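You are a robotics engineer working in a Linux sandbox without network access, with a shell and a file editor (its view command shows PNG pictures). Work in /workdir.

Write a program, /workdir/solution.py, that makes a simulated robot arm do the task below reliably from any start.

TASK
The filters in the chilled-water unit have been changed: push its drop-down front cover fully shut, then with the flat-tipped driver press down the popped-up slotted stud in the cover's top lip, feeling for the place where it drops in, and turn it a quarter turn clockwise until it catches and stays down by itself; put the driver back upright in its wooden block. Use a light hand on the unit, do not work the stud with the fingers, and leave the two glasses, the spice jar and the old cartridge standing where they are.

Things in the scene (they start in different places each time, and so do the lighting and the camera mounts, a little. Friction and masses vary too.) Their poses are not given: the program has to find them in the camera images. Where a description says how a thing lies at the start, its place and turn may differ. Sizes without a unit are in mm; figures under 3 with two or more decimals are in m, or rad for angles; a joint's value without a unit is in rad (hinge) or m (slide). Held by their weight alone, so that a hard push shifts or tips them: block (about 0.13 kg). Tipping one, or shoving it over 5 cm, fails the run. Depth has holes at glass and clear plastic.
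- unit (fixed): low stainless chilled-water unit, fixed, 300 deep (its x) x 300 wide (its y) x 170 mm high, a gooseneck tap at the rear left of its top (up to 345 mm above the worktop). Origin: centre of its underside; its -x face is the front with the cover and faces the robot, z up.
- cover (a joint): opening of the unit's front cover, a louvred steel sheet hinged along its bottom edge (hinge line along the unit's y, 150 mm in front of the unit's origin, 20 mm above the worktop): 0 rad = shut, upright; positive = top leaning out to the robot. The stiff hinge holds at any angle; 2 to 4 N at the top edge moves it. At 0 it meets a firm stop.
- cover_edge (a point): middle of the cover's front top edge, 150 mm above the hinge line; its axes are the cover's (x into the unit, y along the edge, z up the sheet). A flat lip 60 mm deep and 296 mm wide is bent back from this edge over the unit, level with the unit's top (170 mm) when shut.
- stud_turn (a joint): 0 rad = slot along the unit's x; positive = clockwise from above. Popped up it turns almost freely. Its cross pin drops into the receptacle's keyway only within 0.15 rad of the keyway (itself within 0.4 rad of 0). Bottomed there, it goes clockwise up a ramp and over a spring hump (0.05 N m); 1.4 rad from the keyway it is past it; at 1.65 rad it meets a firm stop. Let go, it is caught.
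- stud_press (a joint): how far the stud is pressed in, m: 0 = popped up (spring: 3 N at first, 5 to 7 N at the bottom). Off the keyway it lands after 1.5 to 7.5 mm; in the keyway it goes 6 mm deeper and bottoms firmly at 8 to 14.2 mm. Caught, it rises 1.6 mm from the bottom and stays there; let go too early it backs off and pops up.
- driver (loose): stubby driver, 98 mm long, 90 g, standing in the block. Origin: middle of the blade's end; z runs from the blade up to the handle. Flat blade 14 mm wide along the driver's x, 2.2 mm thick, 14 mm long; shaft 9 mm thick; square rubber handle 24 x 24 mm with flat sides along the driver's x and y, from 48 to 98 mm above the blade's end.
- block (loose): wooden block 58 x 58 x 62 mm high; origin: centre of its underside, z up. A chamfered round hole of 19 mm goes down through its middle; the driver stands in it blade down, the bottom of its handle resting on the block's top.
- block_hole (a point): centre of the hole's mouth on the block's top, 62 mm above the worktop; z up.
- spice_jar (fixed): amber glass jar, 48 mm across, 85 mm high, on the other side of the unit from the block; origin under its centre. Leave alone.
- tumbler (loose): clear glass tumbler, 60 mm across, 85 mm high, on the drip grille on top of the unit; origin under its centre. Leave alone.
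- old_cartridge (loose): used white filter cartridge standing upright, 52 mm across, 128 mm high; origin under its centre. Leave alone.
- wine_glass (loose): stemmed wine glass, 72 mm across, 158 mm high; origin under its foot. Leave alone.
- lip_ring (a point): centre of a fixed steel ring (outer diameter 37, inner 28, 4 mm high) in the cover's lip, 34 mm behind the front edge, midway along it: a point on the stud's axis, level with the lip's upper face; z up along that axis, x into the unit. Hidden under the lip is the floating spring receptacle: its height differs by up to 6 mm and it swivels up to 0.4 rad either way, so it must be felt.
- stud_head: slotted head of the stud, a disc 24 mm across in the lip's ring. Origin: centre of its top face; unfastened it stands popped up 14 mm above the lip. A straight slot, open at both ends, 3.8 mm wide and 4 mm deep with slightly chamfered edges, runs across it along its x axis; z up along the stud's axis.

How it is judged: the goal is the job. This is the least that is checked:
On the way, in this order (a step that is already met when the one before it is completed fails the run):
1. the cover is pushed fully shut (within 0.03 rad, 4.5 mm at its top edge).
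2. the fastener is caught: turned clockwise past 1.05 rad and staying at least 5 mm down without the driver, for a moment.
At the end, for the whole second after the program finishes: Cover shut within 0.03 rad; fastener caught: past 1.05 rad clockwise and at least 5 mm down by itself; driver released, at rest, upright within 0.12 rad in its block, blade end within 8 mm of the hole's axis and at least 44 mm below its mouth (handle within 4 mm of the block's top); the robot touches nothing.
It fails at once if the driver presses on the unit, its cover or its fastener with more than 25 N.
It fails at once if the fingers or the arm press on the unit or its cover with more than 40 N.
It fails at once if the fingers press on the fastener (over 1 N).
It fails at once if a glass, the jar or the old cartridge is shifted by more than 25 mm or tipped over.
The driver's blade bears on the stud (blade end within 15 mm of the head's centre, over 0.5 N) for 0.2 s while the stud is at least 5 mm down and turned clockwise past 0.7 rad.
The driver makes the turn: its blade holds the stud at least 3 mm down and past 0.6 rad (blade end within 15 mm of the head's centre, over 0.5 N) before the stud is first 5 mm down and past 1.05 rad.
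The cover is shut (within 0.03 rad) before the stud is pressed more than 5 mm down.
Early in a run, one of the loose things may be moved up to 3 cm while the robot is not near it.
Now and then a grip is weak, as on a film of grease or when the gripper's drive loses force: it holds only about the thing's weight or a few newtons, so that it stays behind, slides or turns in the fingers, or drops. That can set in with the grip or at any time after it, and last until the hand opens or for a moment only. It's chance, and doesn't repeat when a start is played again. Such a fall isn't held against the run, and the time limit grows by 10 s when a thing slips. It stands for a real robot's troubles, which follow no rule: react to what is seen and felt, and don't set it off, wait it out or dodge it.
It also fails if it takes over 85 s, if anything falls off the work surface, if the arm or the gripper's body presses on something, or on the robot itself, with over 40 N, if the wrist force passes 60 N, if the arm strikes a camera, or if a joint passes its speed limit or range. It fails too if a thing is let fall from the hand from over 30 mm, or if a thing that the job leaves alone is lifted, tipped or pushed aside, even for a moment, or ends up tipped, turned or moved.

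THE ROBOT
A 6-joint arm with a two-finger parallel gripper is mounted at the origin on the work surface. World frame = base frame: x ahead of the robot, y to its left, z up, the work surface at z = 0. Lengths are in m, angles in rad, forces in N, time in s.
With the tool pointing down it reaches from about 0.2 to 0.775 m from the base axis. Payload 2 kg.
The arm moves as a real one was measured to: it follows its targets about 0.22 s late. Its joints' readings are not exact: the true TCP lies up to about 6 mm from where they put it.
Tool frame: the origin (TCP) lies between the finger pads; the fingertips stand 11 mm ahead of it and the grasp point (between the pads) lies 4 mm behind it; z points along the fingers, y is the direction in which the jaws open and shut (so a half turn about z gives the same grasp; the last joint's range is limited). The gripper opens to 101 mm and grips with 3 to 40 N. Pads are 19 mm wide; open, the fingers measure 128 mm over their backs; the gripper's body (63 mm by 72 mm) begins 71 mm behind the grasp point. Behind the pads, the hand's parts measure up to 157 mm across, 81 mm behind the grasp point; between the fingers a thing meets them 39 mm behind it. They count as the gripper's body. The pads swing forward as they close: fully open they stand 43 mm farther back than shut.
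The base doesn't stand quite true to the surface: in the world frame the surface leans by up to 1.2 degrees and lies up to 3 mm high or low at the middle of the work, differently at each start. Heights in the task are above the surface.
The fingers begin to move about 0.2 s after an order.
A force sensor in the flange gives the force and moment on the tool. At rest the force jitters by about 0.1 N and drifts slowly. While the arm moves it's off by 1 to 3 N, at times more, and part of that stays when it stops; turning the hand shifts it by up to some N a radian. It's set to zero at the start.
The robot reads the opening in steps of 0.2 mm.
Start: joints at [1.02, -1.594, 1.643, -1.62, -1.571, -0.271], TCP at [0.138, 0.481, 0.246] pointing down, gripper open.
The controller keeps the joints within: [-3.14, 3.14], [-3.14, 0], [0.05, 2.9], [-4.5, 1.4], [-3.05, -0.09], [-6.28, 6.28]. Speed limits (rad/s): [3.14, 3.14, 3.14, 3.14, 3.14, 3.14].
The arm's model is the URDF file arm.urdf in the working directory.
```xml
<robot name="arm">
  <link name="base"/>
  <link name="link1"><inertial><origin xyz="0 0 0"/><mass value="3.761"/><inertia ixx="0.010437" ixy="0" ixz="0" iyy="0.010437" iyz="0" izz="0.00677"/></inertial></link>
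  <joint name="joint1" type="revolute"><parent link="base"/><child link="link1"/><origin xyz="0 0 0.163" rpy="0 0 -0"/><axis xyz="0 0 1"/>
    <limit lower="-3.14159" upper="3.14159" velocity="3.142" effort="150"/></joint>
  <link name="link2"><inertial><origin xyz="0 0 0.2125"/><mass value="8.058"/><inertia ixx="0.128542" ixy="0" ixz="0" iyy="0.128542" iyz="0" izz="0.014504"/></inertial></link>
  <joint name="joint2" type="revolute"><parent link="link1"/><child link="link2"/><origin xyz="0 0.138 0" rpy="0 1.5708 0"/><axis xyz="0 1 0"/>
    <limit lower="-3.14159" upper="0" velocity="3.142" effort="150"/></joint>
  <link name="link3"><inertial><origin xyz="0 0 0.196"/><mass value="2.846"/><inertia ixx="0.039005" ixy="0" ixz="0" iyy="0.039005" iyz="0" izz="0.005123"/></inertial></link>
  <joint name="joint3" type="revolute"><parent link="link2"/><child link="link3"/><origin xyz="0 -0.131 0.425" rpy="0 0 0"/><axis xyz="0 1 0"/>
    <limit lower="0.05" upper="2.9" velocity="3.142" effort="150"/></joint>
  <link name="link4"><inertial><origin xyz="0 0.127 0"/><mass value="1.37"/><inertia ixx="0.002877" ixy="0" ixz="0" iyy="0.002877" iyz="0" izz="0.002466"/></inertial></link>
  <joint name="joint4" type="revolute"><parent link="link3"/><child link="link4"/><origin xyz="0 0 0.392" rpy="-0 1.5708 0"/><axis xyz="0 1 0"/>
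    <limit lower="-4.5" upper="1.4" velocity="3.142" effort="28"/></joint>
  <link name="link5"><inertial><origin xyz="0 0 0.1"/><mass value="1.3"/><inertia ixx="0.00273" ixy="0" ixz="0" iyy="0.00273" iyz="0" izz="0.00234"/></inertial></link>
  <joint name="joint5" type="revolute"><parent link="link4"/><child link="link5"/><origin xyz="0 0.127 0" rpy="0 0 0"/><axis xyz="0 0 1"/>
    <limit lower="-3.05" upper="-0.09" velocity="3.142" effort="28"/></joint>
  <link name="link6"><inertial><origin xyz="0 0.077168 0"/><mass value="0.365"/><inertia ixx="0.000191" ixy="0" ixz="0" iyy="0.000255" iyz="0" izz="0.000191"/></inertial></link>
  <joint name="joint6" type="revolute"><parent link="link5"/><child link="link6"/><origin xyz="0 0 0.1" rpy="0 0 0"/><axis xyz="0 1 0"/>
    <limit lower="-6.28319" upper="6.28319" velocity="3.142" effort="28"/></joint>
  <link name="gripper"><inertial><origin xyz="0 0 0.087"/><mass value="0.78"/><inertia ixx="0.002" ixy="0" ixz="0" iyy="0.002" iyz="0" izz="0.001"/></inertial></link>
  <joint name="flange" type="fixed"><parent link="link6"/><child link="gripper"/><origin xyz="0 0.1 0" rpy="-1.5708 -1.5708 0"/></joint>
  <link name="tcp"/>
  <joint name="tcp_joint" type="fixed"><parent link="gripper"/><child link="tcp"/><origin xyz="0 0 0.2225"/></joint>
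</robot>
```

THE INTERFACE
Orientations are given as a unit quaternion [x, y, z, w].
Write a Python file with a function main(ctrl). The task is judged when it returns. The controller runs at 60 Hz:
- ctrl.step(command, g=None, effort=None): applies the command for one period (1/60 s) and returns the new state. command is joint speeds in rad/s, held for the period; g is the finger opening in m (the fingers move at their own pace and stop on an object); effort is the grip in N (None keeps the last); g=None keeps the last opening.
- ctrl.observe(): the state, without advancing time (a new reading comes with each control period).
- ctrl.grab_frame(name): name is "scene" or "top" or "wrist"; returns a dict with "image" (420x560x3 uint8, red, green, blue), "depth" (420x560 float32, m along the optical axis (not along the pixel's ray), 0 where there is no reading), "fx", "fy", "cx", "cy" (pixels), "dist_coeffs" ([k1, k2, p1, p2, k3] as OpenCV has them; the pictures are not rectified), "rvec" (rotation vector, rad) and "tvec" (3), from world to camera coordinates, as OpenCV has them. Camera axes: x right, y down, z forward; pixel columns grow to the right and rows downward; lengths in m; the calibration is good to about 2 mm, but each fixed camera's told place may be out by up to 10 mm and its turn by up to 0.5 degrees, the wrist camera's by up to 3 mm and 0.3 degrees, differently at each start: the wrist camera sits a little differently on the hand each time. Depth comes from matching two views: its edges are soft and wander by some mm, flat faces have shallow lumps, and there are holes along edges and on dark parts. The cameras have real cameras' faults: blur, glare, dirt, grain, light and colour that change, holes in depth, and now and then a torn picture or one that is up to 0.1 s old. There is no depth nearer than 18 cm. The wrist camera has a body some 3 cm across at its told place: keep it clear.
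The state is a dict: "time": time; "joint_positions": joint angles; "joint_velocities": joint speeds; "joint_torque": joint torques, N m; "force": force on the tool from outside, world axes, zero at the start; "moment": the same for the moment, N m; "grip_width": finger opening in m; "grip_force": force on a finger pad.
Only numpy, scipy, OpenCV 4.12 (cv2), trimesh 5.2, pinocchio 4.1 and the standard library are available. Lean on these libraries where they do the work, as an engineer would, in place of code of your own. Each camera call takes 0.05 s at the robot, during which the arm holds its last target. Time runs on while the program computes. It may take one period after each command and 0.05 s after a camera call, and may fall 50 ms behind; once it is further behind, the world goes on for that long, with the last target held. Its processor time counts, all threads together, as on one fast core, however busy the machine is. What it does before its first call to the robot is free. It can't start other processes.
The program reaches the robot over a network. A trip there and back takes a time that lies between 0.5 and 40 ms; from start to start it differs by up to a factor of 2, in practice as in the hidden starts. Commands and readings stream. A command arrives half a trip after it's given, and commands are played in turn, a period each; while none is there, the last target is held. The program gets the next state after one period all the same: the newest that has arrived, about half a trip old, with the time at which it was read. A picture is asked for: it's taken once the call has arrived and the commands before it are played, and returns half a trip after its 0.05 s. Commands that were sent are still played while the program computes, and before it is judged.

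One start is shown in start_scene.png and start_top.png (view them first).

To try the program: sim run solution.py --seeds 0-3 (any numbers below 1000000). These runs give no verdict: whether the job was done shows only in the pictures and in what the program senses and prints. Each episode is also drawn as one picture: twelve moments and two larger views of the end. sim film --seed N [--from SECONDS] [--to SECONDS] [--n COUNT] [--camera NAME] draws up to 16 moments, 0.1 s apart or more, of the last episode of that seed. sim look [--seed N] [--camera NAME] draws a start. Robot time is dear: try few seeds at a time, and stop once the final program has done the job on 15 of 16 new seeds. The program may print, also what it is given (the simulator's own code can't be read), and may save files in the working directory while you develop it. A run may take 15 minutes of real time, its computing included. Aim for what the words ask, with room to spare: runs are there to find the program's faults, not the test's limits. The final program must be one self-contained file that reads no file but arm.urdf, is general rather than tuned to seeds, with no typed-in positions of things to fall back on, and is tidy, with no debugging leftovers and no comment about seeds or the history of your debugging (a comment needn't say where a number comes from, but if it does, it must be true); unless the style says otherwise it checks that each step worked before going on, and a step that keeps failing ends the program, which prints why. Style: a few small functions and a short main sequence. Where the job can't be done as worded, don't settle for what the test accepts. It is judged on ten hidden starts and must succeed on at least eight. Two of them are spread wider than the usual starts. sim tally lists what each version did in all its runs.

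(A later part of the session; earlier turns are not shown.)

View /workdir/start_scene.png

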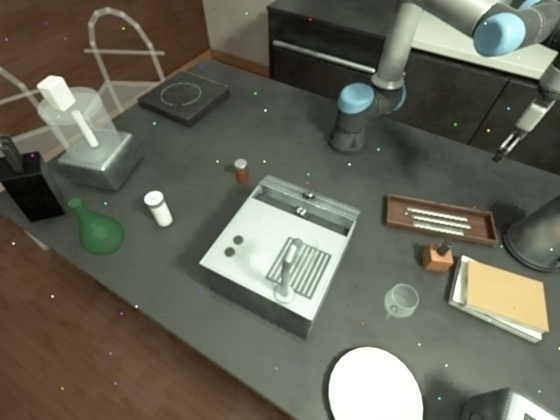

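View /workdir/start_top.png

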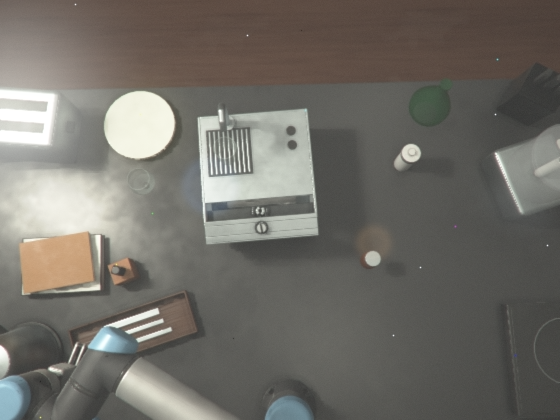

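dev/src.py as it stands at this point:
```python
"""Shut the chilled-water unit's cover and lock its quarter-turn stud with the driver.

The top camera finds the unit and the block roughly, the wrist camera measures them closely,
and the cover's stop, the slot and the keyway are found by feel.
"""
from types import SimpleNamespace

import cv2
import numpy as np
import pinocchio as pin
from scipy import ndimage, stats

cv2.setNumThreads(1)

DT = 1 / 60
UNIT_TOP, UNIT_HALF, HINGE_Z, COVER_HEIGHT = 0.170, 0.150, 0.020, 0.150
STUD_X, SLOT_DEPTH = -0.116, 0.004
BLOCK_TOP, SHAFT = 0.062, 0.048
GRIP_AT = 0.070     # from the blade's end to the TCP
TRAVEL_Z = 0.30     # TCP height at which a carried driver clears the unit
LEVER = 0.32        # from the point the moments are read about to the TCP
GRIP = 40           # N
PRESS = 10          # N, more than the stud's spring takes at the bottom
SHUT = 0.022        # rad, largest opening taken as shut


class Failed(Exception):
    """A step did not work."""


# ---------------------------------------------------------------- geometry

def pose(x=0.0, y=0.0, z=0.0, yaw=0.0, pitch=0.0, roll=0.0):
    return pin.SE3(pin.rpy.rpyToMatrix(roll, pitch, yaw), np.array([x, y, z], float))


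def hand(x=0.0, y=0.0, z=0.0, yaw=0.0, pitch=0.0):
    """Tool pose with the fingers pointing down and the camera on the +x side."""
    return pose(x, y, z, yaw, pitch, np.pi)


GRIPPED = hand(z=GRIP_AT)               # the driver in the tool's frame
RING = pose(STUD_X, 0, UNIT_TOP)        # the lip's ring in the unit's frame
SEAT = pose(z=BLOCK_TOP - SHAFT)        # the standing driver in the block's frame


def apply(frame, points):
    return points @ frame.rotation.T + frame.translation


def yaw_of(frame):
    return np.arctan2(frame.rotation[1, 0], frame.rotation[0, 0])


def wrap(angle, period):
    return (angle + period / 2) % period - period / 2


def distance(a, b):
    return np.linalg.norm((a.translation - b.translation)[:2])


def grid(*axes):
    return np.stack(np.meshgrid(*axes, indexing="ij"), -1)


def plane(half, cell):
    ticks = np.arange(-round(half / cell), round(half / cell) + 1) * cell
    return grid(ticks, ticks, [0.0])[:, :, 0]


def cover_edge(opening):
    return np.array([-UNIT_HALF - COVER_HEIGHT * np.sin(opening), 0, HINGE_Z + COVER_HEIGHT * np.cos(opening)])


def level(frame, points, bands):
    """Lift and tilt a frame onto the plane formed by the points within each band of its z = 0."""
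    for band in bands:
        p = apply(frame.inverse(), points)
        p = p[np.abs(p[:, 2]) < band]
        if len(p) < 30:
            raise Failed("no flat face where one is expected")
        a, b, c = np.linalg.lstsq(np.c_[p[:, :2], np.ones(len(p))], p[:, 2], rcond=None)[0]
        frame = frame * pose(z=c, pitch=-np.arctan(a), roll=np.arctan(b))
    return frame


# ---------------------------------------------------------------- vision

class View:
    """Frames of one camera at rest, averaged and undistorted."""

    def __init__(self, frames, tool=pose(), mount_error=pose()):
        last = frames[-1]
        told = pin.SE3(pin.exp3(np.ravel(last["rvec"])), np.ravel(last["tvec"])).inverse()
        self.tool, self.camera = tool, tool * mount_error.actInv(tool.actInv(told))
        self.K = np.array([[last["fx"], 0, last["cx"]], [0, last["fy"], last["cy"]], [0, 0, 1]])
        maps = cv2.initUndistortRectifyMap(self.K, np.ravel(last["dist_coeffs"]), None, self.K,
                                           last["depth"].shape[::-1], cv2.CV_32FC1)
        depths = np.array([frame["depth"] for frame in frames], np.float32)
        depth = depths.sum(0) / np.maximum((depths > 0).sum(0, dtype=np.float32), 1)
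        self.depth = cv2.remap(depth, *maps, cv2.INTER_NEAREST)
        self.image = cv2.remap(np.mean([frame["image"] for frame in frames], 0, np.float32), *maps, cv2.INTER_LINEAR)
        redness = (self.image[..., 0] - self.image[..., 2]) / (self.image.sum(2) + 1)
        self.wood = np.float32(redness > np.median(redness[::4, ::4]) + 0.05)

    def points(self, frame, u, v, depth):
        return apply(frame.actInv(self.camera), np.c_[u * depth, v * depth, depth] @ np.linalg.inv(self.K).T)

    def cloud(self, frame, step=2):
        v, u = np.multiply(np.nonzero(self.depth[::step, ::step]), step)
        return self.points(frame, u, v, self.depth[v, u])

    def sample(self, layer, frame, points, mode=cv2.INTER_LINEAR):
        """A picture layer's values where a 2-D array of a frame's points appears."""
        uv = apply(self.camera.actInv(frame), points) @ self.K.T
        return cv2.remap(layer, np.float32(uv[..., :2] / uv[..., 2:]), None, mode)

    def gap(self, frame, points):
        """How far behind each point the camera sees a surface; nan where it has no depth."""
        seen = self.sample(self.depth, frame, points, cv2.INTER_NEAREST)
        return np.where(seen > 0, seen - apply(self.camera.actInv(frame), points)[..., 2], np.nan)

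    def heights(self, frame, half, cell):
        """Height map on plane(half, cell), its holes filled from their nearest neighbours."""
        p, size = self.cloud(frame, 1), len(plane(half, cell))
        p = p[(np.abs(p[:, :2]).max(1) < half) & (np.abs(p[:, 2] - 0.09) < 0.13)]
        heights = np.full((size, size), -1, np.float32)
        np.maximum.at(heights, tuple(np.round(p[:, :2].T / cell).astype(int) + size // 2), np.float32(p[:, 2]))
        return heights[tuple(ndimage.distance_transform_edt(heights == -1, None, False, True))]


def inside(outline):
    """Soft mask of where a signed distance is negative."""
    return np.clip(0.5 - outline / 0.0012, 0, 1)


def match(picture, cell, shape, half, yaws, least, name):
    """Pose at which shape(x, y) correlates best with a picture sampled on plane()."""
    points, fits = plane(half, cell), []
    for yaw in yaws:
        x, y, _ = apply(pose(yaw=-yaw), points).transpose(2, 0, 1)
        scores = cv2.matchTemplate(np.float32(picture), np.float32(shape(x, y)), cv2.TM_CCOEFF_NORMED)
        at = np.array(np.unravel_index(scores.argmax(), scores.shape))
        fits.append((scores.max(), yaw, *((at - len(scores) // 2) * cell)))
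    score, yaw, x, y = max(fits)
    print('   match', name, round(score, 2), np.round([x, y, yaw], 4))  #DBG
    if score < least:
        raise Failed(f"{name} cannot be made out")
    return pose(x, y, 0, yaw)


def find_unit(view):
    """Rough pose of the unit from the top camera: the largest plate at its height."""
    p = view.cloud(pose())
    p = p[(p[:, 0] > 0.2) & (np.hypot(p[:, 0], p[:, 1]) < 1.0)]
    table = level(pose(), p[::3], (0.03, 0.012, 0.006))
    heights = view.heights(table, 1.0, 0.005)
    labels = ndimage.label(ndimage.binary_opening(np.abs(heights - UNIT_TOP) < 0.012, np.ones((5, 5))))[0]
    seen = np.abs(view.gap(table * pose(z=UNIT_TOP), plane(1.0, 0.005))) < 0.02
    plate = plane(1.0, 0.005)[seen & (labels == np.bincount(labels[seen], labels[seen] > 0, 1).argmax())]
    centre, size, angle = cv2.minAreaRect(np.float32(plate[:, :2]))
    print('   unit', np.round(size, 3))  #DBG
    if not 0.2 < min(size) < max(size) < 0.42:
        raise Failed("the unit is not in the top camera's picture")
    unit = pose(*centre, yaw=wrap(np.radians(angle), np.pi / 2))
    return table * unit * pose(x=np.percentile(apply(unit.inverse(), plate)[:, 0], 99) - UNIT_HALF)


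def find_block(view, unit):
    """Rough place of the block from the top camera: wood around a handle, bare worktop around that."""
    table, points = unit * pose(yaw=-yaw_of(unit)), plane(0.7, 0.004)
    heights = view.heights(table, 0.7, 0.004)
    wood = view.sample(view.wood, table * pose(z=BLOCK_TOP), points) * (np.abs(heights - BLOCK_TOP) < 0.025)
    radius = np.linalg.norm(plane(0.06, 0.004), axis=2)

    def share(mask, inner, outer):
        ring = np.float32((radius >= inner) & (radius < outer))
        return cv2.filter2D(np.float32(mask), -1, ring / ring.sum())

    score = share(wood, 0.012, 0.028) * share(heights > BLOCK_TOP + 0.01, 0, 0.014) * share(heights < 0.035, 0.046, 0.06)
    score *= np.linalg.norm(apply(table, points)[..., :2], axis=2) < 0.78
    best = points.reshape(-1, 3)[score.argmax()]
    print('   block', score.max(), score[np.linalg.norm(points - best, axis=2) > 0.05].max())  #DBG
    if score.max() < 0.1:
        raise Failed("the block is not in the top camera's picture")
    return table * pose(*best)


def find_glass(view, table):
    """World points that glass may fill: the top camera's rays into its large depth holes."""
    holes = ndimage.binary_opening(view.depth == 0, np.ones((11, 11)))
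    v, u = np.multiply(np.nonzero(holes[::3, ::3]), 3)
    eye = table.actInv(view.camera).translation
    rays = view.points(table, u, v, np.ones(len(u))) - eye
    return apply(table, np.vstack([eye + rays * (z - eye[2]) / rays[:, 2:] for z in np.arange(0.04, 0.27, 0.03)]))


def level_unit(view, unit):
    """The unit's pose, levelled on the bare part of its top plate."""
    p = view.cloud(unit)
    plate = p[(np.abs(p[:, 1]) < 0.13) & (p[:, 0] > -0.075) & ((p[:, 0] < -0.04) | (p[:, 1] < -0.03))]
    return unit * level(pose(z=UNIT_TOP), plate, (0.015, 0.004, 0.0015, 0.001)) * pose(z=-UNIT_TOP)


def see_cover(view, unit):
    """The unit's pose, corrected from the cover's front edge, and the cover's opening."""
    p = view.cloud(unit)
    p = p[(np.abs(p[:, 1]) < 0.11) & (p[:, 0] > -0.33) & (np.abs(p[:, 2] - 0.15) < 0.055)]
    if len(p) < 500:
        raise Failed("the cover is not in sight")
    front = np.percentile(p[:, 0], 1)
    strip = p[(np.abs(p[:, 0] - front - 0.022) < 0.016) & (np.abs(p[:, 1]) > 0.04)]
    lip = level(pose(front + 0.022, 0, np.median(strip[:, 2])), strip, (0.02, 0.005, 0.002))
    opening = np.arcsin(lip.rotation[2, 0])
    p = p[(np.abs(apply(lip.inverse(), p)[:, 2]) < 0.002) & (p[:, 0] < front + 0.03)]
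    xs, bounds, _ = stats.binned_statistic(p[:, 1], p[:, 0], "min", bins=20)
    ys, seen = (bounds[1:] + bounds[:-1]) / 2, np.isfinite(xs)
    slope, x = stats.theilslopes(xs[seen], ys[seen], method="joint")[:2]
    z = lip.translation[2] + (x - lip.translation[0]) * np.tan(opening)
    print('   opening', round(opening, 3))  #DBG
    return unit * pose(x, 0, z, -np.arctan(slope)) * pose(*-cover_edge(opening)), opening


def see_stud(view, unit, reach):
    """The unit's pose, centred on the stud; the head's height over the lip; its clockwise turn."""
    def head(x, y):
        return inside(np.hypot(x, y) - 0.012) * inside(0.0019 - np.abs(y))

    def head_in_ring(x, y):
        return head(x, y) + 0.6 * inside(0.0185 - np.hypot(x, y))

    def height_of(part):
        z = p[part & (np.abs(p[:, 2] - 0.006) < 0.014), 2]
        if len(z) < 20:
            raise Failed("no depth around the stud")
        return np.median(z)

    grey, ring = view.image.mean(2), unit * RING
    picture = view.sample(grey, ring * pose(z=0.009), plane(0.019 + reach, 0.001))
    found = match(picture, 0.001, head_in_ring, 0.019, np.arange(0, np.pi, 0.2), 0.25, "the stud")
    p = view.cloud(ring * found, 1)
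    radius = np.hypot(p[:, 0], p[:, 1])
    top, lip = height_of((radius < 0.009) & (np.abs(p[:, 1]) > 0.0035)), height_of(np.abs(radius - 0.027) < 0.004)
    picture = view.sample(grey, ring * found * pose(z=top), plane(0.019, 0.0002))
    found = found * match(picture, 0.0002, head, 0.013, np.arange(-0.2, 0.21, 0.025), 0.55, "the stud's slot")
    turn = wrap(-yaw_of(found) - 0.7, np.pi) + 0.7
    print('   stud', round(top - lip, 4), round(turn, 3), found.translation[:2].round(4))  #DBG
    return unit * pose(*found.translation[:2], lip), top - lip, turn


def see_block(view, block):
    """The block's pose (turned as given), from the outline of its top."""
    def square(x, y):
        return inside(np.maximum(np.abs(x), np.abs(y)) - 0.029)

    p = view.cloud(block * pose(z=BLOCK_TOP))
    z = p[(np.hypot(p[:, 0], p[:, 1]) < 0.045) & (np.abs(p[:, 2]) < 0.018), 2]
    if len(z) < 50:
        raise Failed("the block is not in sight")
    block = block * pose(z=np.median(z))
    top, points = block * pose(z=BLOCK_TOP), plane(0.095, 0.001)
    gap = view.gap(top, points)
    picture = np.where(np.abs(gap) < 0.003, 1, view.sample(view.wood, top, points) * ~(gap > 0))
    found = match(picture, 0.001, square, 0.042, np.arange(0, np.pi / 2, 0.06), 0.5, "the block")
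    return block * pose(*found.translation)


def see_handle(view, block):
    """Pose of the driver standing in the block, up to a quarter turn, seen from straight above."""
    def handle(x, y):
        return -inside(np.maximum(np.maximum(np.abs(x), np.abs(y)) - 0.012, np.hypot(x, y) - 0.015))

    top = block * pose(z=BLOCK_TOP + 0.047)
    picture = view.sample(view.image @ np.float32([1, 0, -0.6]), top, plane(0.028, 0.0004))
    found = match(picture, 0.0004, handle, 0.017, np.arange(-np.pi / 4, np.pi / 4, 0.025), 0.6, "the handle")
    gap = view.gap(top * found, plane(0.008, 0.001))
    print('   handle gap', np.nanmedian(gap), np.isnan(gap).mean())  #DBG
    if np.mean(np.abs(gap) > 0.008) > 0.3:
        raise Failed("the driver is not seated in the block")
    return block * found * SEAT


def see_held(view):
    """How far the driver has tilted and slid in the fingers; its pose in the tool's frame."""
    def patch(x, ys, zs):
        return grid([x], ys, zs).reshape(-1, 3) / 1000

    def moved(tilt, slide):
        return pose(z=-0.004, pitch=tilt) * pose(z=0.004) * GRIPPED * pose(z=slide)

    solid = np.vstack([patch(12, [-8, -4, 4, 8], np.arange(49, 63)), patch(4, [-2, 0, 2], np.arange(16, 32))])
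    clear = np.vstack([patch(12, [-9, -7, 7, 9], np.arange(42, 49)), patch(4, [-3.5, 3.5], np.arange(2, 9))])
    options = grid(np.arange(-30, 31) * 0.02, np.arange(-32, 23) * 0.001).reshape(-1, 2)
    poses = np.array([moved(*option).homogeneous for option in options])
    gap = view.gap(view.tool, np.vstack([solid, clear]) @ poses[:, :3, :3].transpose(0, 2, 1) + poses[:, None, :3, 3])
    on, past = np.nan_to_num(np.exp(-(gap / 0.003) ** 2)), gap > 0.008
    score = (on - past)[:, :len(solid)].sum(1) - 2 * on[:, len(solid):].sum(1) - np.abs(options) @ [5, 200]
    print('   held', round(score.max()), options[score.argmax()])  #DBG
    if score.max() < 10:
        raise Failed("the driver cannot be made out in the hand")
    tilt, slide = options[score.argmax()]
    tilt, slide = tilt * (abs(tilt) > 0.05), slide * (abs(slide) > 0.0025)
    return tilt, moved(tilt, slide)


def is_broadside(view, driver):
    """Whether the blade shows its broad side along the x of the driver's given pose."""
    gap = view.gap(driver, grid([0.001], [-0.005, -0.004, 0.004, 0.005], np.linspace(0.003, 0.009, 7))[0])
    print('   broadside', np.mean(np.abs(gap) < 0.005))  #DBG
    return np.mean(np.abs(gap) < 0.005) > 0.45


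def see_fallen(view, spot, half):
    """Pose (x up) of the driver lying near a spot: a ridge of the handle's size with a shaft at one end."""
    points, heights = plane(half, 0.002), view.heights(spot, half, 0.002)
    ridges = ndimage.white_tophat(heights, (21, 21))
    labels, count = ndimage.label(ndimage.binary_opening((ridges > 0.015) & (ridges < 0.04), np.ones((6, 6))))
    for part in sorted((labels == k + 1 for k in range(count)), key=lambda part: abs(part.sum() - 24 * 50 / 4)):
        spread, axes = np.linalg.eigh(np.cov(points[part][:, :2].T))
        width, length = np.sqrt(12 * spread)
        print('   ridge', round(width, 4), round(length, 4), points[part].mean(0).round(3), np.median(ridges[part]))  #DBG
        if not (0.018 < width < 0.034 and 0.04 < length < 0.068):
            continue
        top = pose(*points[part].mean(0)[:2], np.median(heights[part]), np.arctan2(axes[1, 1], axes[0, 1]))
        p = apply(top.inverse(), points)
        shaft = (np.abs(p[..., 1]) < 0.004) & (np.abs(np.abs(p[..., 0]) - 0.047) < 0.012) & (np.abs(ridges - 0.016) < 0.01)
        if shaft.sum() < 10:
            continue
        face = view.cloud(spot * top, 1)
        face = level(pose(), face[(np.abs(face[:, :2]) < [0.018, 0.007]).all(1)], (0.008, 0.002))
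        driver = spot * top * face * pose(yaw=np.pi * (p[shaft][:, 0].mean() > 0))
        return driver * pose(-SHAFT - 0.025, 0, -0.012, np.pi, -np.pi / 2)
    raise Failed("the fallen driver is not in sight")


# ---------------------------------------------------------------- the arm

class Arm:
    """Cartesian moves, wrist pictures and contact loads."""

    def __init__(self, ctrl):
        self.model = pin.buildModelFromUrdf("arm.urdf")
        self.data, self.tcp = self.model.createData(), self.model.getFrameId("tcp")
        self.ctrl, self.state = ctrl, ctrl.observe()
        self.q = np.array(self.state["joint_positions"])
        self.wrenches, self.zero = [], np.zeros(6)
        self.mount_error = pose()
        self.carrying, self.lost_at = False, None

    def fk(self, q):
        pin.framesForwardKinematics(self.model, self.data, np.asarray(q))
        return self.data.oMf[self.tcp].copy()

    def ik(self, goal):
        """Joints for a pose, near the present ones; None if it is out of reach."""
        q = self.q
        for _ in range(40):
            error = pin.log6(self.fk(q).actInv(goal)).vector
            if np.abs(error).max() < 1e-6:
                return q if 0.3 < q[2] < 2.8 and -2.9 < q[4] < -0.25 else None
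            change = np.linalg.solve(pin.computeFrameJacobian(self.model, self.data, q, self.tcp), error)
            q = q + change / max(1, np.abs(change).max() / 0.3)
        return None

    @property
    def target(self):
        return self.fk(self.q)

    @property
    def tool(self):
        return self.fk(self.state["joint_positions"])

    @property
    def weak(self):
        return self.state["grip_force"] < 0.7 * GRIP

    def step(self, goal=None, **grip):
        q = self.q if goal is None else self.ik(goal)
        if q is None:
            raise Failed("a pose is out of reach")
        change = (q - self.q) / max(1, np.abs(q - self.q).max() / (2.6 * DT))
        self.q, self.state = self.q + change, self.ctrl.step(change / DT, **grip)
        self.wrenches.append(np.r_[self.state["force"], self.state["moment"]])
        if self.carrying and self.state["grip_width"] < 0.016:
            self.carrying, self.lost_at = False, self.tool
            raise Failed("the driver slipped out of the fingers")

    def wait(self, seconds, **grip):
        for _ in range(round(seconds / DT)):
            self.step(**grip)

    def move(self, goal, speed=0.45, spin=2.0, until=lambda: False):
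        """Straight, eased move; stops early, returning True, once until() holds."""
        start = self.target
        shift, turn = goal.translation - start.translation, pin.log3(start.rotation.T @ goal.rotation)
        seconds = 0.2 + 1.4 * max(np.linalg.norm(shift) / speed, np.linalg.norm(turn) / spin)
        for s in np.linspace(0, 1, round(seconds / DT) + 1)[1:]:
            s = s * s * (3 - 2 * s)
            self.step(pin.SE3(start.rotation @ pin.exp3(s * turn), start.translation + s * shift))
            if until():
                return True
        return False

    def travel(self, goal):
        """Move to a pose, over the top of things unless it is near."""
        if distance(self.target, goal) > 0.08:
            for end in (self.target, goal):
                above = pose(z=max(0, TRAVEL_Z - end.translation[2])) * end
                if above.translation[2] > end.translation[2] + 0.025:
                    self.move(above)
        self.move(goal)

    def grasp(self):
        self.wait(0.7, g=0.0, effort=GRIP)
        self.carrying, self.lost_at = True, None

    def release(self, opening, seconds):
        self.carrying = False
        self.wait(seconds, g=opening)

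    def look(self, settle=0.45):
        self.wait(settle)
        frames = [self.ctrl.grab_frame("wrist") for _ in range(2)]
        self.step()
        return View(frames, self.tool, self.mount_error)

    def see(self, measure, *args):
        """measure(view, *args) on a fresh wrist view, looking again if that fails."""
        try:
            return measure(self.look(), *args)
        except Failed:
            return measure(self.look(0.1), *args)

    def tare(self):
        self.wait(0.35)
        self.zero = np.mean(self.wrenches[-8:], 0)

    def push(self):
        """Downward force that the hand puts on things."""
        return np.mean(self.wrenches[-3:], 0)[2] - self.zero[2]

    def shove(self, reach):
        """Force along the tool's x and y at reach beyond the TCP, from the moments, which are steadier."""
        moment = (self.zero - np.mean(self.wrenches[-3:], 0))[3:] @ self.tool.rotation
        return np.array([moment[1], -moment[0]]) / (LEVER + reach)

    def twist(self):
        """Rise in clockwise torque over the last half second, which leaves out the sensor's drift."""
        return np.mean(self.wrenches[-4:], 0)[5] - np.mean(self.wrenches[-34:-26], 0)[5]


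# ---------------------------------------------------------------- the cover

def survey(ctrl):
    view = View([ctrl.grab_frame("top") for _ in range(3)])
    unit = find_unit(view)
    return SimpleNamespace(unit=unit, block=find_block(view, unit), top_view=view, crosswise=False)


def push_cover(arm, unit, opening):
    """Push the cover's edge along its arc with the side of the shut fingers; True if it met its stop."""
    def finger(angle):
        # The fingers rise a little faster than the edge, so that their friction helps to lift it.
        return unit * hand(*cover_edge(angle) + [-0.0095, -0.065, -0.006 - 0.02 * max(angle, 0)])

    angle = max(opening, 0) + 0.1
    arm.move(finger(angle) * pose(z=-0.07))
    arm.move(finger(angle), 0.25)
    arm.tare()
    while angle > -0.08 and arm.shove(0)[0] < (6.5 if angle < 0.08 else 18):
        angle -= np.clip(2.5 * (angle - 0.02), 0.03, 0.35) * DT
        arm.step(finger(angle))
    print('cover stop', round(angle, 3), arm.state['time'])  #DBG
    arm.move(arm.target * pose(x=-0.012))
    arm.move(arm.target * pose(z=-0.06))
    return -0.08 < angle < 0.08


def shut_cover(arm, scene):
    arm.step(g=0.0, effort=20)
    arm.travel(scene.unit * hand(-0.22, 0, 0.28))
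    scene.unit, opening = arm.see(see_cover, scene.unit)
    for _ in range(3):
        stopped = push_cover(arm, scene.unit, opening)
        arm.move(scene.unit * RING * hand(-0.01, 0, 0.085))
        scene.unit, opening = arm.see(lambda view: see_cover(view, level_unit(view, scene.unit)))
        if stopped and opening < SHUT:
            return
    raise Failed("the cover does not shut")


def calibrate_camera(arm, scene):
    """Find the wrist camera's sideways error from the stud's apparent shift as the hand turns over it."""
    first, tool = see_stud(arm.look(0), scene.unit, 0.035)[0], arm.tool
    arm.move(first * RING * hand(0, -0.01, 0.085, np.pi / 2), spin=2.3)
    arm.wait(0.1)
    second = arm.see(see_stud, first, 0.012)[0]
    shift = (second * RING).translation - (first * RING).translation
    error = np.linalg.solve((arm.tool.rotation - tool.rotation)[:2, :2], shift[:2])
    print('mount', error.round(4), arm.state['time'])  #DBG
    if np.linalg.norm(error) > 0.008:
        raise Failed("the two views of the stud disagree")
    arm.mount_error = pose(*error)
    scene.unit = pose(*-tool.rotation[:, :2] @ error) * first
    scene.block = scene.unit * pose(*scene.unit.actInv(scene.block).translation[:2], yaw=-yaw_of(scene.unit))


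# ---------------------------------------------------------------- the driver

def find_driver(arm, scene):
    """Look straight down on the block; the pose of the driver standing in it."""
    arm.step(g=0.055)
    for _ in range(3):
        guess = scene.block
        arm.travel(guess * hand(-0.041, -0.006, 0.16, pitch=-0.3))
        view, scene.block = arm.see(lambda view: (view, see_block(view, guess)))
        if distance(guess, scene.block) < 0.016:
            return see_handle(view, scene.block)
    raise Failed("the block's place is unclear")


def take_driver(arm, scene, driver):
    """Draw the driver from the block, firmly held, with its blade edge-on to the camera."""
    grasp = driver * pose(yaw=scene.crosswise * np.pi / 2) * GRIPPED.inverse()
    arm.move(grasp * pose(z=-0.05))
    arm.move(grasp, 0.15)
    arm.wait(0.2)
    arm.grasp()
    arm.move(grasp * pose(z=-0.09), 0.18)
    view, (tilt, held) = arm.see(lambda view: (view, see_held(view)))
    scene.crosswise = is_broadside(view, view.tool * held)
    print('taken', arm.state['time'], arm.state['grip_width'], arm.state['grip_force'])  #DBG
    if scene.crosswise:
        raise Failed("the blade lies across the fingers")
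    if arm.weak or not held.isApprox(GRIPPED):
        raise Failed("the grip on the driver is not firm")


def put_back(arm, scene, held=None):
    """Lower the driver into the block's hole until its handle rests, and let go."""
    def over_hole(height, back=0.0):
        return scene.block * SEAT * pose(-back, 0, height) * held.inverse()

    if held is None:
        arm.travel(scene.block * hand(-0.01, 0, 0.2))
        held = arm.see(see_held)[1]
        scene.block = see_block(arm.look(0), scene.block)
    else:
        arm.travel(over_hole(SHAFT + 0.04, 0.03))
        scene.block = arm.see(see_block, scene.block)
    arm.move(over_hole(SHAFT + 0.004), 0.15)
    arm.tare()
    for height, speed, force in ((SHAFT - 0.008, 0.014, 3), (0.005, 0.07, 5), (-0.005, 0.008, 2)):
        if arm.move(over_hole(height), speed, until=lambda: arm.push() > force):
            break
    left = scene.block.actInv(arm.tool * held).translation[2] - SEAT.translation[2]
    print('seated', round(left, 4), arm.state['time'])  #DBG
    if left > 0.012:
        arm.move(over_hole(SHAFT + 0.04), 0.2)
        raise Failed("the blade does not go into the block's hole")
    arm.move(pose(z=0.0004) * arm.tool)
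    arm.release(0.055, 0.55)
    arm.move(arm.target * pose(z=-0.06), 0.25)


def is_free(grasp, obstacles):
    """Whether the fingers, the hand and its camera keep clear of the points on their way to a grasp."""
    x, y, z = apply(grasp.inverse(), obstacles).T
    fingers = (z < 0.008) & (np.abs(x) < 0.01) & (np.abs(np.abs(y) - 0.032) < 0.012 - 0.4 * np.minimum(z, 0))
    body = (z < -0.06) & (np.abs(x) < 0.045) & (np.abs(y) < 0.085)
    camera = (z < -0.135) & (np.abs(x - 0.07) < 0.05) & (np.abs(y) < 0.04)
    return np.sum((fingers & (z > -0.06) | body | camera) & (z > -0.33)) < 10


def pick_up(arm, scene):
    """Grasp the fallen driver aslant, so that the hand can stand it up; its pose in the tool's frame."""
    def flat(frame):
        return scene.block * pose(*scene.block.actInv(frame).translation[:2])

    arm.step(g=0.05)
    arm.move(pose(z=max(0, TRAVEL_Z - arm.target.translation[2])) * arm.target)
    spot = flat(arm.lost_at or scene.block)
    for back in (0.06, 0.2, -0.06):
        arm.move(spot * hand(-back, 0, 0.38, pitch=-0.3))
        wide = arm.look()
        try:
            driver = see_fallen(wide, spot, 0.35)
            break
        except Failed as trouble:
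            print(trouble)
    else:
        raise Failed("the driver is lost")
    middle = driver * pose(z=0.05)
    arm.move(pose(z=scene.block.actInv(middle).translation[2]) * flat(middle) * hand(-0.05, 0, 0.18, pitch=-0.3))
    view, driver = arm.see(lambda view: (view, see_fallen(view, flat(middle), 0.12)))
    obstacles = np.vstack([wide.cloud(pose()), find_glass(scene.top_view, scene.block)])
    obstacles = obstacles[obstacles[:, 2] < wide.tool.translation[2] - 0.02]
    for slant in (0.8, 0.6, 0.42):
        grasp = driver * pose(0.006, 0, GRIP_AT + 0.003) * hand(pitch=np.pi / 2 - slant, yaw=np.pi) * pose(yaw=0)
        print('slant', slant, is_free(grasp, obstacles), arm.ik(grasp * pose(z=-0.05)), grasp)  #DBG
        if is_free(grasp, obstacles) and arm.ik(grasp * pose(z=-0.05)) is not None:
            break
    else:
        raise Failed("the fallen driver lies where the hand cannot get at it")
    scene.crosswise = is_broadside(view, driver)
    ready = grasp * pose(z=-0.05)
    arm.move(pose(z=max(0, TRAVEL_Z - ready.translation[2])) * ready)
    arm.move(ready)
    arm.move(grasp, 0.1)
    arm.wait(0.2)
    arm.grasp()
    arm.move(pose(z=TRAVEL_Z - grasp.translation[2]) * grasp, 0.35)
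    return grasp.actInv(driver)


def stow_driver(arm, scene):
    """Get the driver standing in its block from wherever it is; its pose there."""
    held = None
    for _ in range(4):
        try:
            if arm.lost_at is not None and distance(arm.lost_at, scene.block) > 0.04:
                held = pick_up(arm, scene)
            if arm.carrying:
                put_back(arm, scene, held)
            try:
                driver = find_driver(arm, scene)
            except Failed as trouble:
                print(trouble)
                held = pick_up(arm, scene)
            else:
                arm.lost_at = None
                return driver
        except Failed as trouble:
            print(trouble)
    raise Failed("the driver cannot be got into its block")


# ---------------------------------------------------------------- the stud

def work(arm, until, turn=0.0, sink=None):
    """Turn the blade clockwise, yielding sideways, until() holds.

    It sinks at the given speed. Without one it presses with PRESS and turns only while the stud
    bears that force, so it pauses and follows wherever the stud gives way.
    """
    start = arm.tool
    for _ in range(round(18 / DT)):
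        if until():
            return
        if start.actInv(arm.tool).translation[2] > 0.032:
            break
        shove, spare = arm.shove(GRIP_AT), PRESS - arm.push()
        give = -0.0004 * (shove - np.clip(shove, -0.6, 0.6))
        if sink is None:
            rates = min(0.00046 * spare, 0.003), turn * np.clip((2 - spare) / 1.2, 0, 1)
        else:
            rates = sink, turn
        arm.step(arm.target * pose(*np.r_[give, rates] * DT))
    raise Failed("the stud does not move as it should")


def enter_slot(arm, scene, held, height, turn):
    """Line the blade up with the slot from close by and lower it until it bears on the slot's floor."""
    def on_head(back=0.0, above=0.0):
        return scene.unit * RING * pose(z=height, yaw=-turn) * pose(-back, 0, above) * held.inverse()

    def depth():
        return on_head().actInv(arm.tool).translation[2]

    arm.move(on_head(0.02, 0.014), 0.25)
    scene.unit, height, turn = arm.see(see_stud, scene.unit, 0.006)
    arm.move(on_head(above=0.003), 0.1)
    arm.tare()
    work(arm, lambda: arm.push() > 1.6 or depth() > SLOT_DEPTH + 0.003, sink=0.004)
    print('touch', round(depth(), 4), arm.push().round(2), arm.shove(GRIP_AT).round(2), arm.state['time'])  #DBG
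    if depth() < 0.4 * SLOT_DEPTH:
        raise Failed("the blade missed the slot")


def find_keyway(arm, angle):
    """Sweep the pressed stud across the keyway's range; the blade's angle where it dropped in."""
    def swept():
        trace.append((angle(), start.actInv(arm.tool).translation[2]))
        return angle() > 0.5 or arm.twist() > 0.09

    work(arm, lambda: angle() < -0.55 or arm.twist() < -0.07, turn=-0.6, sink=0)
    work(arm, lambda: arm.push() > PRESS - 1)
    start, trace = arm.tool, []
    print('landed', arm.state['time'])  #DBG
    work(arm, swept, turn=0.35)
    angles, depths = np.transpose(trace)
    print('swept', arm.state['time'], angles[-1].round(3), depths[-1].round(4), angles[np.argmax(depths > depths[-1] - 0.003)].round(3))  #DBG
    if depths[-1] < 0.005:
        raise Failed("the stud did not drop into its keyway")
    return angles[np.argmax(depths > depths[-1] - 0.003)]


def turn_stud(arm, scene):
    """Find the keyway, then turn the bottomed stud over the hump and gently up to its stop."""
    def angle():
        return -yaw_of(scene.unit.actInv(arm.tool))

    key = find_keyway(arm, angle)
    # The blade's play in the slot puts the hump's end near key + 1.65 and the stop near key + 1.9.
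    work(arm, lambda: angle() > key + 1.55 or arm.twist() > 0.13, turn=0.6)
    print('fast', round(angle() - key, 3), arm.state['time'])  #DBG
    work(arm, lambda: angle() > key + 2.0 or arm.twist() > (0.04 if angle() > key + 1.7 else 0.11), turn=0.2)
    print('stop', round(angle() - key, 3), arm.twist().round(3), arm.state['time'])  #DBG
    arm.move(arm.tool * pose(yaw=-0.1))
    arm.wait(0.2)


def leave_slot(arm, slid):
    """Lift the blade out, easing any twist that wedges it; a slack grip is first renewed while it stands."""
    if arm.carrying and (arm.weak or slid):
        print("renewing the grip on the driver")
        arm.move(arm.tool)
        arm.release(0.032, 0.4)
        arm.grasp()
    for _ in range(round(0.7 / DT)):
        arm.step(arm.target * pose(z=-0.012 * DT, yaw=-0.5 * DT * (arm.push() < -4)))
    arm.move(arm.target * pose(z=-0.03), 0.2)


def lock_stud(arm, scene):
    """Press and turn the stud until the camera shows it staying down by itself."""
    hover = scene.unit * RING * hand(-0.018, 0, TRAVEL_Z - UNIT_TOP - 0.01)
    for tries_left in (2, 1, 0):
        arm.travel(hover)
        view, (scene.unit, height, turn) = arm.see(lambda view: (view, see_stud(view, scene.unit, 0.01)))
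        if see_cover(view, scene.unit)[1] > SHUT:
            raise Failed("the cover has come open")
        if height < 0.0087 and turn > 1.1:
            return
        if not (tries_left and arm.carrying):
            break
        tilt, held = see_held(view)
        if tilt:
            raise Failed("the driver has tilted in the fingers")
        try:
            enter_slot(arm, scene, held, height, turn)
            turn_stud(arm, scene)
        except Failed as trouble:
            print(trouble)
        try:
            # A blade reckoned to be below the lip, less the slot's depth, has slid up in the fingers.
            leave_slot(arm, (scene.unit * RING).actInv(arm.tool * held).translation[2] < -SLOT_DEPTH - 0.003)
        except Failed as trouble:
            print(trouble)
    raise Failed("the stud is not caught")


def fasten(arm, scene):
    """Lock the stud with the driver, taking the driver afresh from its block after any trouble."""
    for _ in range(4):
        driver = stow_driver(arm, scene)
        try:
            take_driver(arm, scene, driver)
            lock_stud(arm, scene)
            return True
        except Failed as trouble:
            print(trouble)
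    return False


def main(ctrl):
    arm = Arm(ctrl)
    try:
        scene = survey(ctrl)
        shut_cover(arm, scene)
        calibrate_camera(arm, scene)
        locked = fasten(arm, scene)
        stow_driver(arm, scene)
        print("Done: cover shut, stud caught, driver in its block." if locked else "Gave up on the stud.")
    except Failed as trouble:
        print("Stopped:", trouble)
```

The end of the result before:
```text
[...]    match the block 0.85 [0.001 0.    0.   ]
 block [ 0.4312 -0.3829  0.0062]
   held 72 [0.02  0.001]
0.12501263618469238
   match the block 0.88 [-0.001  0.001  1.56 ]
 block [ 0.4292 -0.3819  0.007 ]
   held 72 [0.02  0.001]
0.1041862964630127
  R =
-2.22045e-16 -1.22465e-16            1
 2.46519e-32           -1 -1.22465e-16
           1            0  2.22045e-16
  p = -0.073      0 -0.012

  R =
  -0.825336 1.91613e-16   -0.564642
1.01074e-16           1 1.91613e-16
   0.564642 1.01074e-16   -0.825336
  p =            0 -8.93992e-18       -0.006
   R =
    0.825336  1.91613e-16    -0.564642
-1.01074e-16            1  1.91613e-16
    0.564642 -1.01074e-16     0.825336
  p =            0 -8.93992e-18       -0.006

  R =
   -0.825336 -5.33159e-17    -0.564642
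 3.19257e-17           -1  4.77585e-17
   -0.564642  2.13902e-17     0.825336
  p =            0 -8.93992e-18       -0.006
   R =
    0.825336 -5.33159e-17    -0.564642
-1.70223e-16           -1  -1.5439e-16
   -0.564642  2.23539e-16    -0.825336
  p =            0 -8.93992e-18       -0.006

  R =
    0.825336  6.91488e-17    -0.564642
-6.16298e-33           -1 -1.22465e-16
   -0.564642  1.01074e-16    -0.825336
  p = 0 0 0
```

```bash
cd /workdir; python - <<'E'
s=open('dev/src.py').read()
def R(a,b):
    global s
    assert a in s,a
    s=s.replace(a,b)
R("np.arange(49, 63)","np.arange(50, 64)"); R("np.arange(42, 49)","np.arange(43, 50)")
R("np.mean(np.abs(gap) > 0.008) > 0.3","np.mean(np.abs(gap + 0.004) > 0.004) > 0.4")
R("Pose (x up) of","Pose (x down) of")
R("pose(-SHAFT - 0.025, 0, -0.012, np.pi, -np.pi / 2)","pose(-SHAFT - 0.025, 0, -0.012, pitch=np.pi / 2)")
R("driver * pose(0.006, 0, GRIP_AT + 0.003) * hand(pitch=np.pi / 2 - slant, yaw=np.pi) * pose(yaw=0)","driver * hand(-0.006, 0, GRIP_AT + 0.003, pitch=slant - np.pi / 2)")
R("if arm.weak or not held.isApprox(GRIPPED):","if arm.weak or tilt:")
R('''        try:
            enter_slot(arm, scene, held, height, turn)
            turn_stud(arm, scene)
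        except Failed as trouble:
            print(trouble)
        try:
            # A blade reckoned to be below the lip, less the slot's depth, has slid up in the fingers.
            leave_slot(arm, (scene.unit * RING).actInv(arm.tool * held).translation[2] < -SLOT_DEPTH - 0.003)
        except Failed as trouble:
            print(trouble)
''','''        try:
            try:
                enter_slot(arm, scene, held, height, turn)
                turn_stud(arm, scene)
            finally:
                leave_slot(arm, scene, held)
        except Failed as trouble:
            print(trouble)
''')
R('''def leave_slot(arm, slid):
    """Lift the blade out, easing any twist that wedges it; a slack grip is first renewed while it stands."""
    if arm.carrying and (arm.weak or slid):
''','''def leave_slot(arm, scene, held):
    """Lift the blade out, easing any twist that wedges it; a slack grip is first renewed while it stands."""
    deeper_than_stud_goes = (scene.unit * RING).actInv(arm.tool * held).translation[2] < -SLOT_DEPTH - 0.003
    if arm.carrying and standing and (arm.weak or deeper_than_stud_goes):
''')
R("standing and (arm.weak","(arm.weak")
open('dev/src.py','w').write(s)
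E
cat > dev/run.sh <<'E'
#!/bin/bash
cd /workdir; cat dev/src.py $2 dev/logwrap.py > dev/x.py; sim run dev/x.py --seeds $1
E
chmod +x dev/run.sh; time dev/run.sh 6-9
```

```text
seed 6: ran (51.73 s, 0.63 s of it while the program computed)
  peaks (forces smoothed over 0.04 s; joint_speed as a share of its limit): {'wrist_N': 13.98, 'joint_speed': 0.76}
  printed:
       unit [0.295 0.233]
       block 0.7395183 0.14233398
       opening 0.561
    cover stop 0.024 7.2167
       opening 0.004
       match the stud 0.65 [-0.004 -0.009  0.4  ]
       match the stud's slot 0.85 [ 0.001  0.    -0.05 ]
       stud 0.0142 -0.35 [-0.0031 -0.0086]
       match the stud 0.76 [ 0.002 -0.001  0.4  ]
       match the stud's slot 0.87 [-0.0004  0.0014 -0.05  ]
       stud 0.0141 -0.35 [0.0011 0.0001]
    mount [-0.0005  0.0006] 10.8167
       match the block 0.78 [0.01  0.012 0.36 ]
       match the handle 0.9 [-0.0008 -0.0028  0.5396]
       handle gap -0.004334277320018121 0.0
       held 61 [0.02 0.  ]
       broadside 0.0
    taken 17.6833 0.023023000000000002 35.10906994342804
       match the stud 0.75 [-0.001 -0.001  0.4  ]
       match the stud's slot 0.93 [ 0.001   0.0002 -0.05  ]
       stud 0.0138 -0.35 [-0.0002 -0.0004]
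       opening 0.009
       held 50 [0.02  0.001]
       match the stud 0.74 [0.  0.  0.4]
       match the stud's slot 0.9 [ 0.0002  0.     -0.05  ]
       stud 0.0137 -0.35 [0.0002 0.0001]
    touch 0.0034 1.71 [0.16 0.12] 24.175
    landed 25.775
    swept 33.175 0.503 0.0077 0.091
    fast 1.552 35.1917
    stop 1.975 0.041 36.875
       match the stud 0.84 [1.0e-03 0.0e+00 1.4e+00]
       match the stud's slot 0.95 [-0.0004  0.0012 -0.05  ]
       stud 0.0057 1.792 [-0.0003 -0.0002]
       opening 0.005
       held 46 [ 0.    -0.001]
       match the block 0.84 [-0.001 -0.001  0.36 ]
    seated 0.0002 47.9833
       match the block 0.82 [0.001 0.001 0.36 ]
       match the handle 0.85 [-0.0004 -0.0016 -0.0104]
       handle gap -0.004212382102808693 0.0
    Done: cover shut, stud caught, driver in its block.
    log 11 t 50.325
seed 7: stopped at 78.69 s: the program stopped with an error, or used up its computing time (78.69 s, 0.83 s of it while the program computed)
  peaks (forces smoothed over 0.04 s; joint_speed as a share of its limit): {'wrist_N': 16.99, 'joint_speed': 0.61}
  printed:
    Traceback (most recent call last):
      File "/workdir/dev/x.py", line 795, in main
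        _pk.dump((L.steps,L.frames),open(f'data/run{i}.pkl','wb'))
        ~~~~~~~~^^^^^^^^^^^^^^^^^^^^^^^^^^^^^^^^^^^^^^^^^^^^^^^^^^
    OSError: [Errno 27] File too large
       unit [0.297 0.233]
       block 0.77683926 0.10973308
       opening 0.544
    cover stop 0.0 7.925
       opening -0.006
       match the stud 0.77 [-0.003  0.     0.   ]
       match the stud's slot 0.91 [0.0008 0.0006 0.05  ]
       stud 0.0138 -0.05 [-0.0022  0.0006]
       match the stud 0.87 [ 0.    -0.003  0.   ]
       match the stud's slot 0.94 [-0.0002  0.0016  0.025 ]
       stud 0.0136 -0.025 [-0.0002 -0.0014]
    mount [-0.0006 -0.0008] 11.5333
       match the block 0.78 [-0.007  0.002  1.32 ]
       match the handle 0.92 [ 0.0016 -0.0024 -0.6354]
       handle gap -0.004054488717172261 0.0
       held 63 [0.02  0.002]
       broadside 0.0
    taken 18.4083 0.023023000000000002 35.173839926719666
       match the stud 0.82 [-0.001  0.     0.   ]
       match the stud's slot 0.95 [ 0.0008 -0.0002  0.05  ]
       stud 0.0136 -0.05 [-0.0002 -0.0002]
       opening -0.008
       held 53 [0.02  0.004]
       match the stud 0.81 [0. 0. 0.]
       match the stud's slot 0.92 [0.     0.0002 0.05  ]
       stud 0.0137 -0.05 [0.     0.0002]
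    touch 0.0001 1.61 [ 0.04 -0.61] 24.1
    the blade missed the slot
       match the stud 0.8 [-0.001  0.     0.   ]
       match the stud's slot 0.94 [ 0.0008 -0.0002  0.05  ]
       stud 0.0137 -0.05 [-0.0002 -0.0002]
       opening -0.0
       held 51 [0.02  0.002]
       match the stud 0.8 [0. 0. 0.]
       match the stud's slot 0.92 [0.0002 0.0002 0.05  ]
       stud 0.0136 -0.05 [0.0002 0.0002]
    touch 0.0009 1.64 [ 0.18 -0.56] 29.1083
    the blade missed the slot
       match the stud 0.8 [-0.001  0.     0.   ]
       match the stud's slot 0.94 [ 0.0008 -0.0002  0.075 ]
       stud 0.0137 -0.075 [-0.0002 -0.0002]
       opening -0.001
    the stud is not caught
       held 70 [0.02  0.002]
       match the block 0.89 [ 2.00e-03 -1.00e-03  1.32e+00]
    seated -0.0005 38.55
       match the block 0.79 [-0.002  0.     1.32 ]
       match the handle 0.94 [ 0.0012 -0.0004  0.0146]
       handle gap -0.003931225072793337 0.0
       held 61 [0.04 0.  ]
       broadside 0.03571428571428571
    taken 44.3417 0.023023000000000002 35.185017585754395
       match the stud 0.82 [-0.001  0.     0.   ]
       match the stud's slot 0.95 [0.0012 0.     0.075 ]
       stud 0.0136 -0.075 [0.0002 0.    ]
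       opening 0.001
       held 53 [ 0.04  -0.001]
       match the stud 0.8 [0. 0. 0.]
       match the stud's slot 0.92 [0.     0.0002 0.075 ]
       stud 0.0136 -0.075 [0.     0.0002]
    touch 0.0036 1.77 [0.26 0.06] 50.7833
    landed 54.25
    swept 62.35 0.505 0.0077 -0.342
    fast 1.551 63.6167
    stop 2.0 0.039 65.4333
       match the stud 0.89 [ 2.0e-03 -1.0e-03  1.8e+00]
       match the stud's slot 0.95 [ 0.001  0.002 -0.05 ]
       stud 0.0015 1.392 [-0.0002 -0.0005]
       opening -0.002
       held 57 [0.04 0.  ]
       match the block 0.87 [0.002 0.    1.32 ]
    seated -0.0001 76.3583
       match the block 0.79 [-0.002  0.     1.32 ]
       match the handle 0.95 [ 0.0016 -0.0004 -0.0104]
       handle gap -0.004030785222830624 0.0
    Done: cover shut, stud caught, driver in its block.
    log 12 t 78.6917
seed 8: ran (53.66 s, 0.73 s of it while the program computed)
  peaks (forces smoothed over 0.04 s; joint_speed as a share of its limit): {'wrist_N': 16.8, 'joint_speed': 0.79}
  printed:
       unit [0.235 0.29 ]
       block 0.8668376 0.13728842
       opening 0.503
    cover stop -0.004 8.2417
       opening -0.0
       match the stud 0.78 [-4.0e-03 -2.0e-03  2.8e+00]
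       match the stud's slot 0.9 [-0.0004 -0.0004  0.025 ]
       stud 0.0139 0.317 [-0.0035 -0.0018]
       match the stud 0.84 [ 1.0e-03 -4.0e-03  2.8e+00]
       match the stud's slot 0.93 [ 0.0006 -0.0014  0.05  ]
       stud 0.0138 0.292 [ 0.0009 -0.0025]
    mount [-0.0017 -0.0008] 11.8917
       match the block 0.79 [-2.00e-03 -1.00e-03  1.32e+00]
       match the handle 0.92 [ 0.0016 -0.0028  0.3146]
       handle gap -0.004456447343172992 0.0
       held 70 [0.02 0.  ]
       broadside 0.0
    taken 18.4333 0.023023000000000002 35.15257179737091
       match the stud 0.81 [-1.0e-03 -1.0e-03  2.8e+00]
       match the stud's slot 0.94 [-0.0008 -0.0006  0.05  ]
       stud 0.0141 0.292 [-0.     -0.0007]
       opening 0.001
       held 61 [0.02  0.002]
       match the stud 0.77 [0.  0.  2.8]
       match the stud's slot 0.89 [ 0.0002 -0.0006  0.05  ]
       stud 0.014 0.292 [0.     0.0006]
    touch 0.0036 1.92 [ 0.22 -0.08] 24.6583
    landed 27.825
    swept 35.5083 0.502 0.0077 0.027
    fast 1.55 37.3917
    stop 1.974 0.042 39.075
       match the stud 0.9 [ 1.0e-03 -1.0e-03  1.4e+00]
       match the stud's slot 0.95 [ 0.0002  0.0012 -0.025 ]
       stud 0.0043 1.767 [-0.0001 -0.0006]
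       opening -0.003
       held 71 [0.02  0.001]
       match the block 0.88 [ 2.00e-03 -1.00e-03  1.32e+00]
    seated 0.0004 49.925
       match the block 0.79 [-2.00e-03  1.00e-03  1.32e+00]
       match the handle 0.92 [ 0.0024 -0.0016 -0.0104]
       handle gap -0.00440646475662268 0.0
    Done: cover shut, stud caught, driver in its block.
    log 10 t 52.2667
seed 9: ran (51.38 s, 0.63 s of it while the program computed)
  peaks (forces smoothed over 0.04 s; joint_speed as a share of its limit): {'wrist_N': 12.82, 'joint_speed': 0.72}
  printed:
       unit [0.235 0.293]
       block 0.6868002 0.094051115
       opening 0.489
    cover stop 0.017 7.45
       opening 0.006
       match the stud 0.8 [-0.004 -0.013  3.   ]
       match the stud's slot 0.91 [-0.0012 -0.001  -0.    ]
       stud 0.0142 0.142 [-0.0027 -0.0122]
       match the stud 0.82 [1.e-03 0.e+00 3.e+00]
       match the stud's slot 0.91 [-0.0006 -0.0016 -0.025 ]
       stud 0.014 0.167 [0.0018 0.0015]
    mount [-0.0002  0.0017] 11.0917
       match the block 0.78 [-0.008 -0.005  1.14 ]
       match the handle 0.86 [ 0.     -0.0024 -0.7604]
       handle gap -0.00445762000212388 0.0
       held 54 [0.02  0.002]
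       broadside 0.0
    taken 18.2167 0.023023000000000002 35.22873938083649
       match the stud 0.84 [ 0.e+00 -1.e-03  3.e+00]
       match the stud's slot 0.94 [ 0.     -0.0006 -0.    ]
       stud 0.0141 0.142 [ 0.0001 -0.0004]
       opening 0.001
       held 53 [0.    0.001]
       match the stud 0.83 [-1.e-03  0.e+00  3.e+00]
       match the stud's slot 0.92 [-0.001  -0.0004 -0.    ]
       stud 0.0142 0.142 [0.     0.0003]
    touch 0.0037 1.91 [0.26 0.06] 24.775
    landed 26.925
    swept 34.125 0.506 0.0075 -0.538
    fast 1.56 35.075
    stop 2.003 -0.009 36.8583
       match the stud 0.87 [0.  0.  1.8]
       match the stud's slot 0.94 [0.0002 0.0004 0.1   ]
       stud 0.0069 1.242 [-0.0004  0.0001]
       opening 0.003
       held 63 [0.    0.001]
       match the block 0.87 [1.00e-03 0.00e+00 1.14e+00]
    seated 0.0004 47.625
       match the block 0.78 [-0.002  0.     1.14 ]
       match the handle 0.83 [ 0.0016 -0.0004 -0.0104]
       handle gap -0.004413765233906408 0.0
    Done: cover shut, stud caught, driver in its block.
    log 9 t 49.9583
seed 6 drawn, picture: /workdir/pics/film_19_6.png
seed 7 drawn, picture: /workdir/pics/film_19_7.png
seed 8 drawn, picture: /workdir/pics/film_19_8.png
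seed 9 drawn, picture: /workdir/pics/film_19_9.png
4 run

real	2m29.078s
user	0m0.034s
sys	0m0.024s
```

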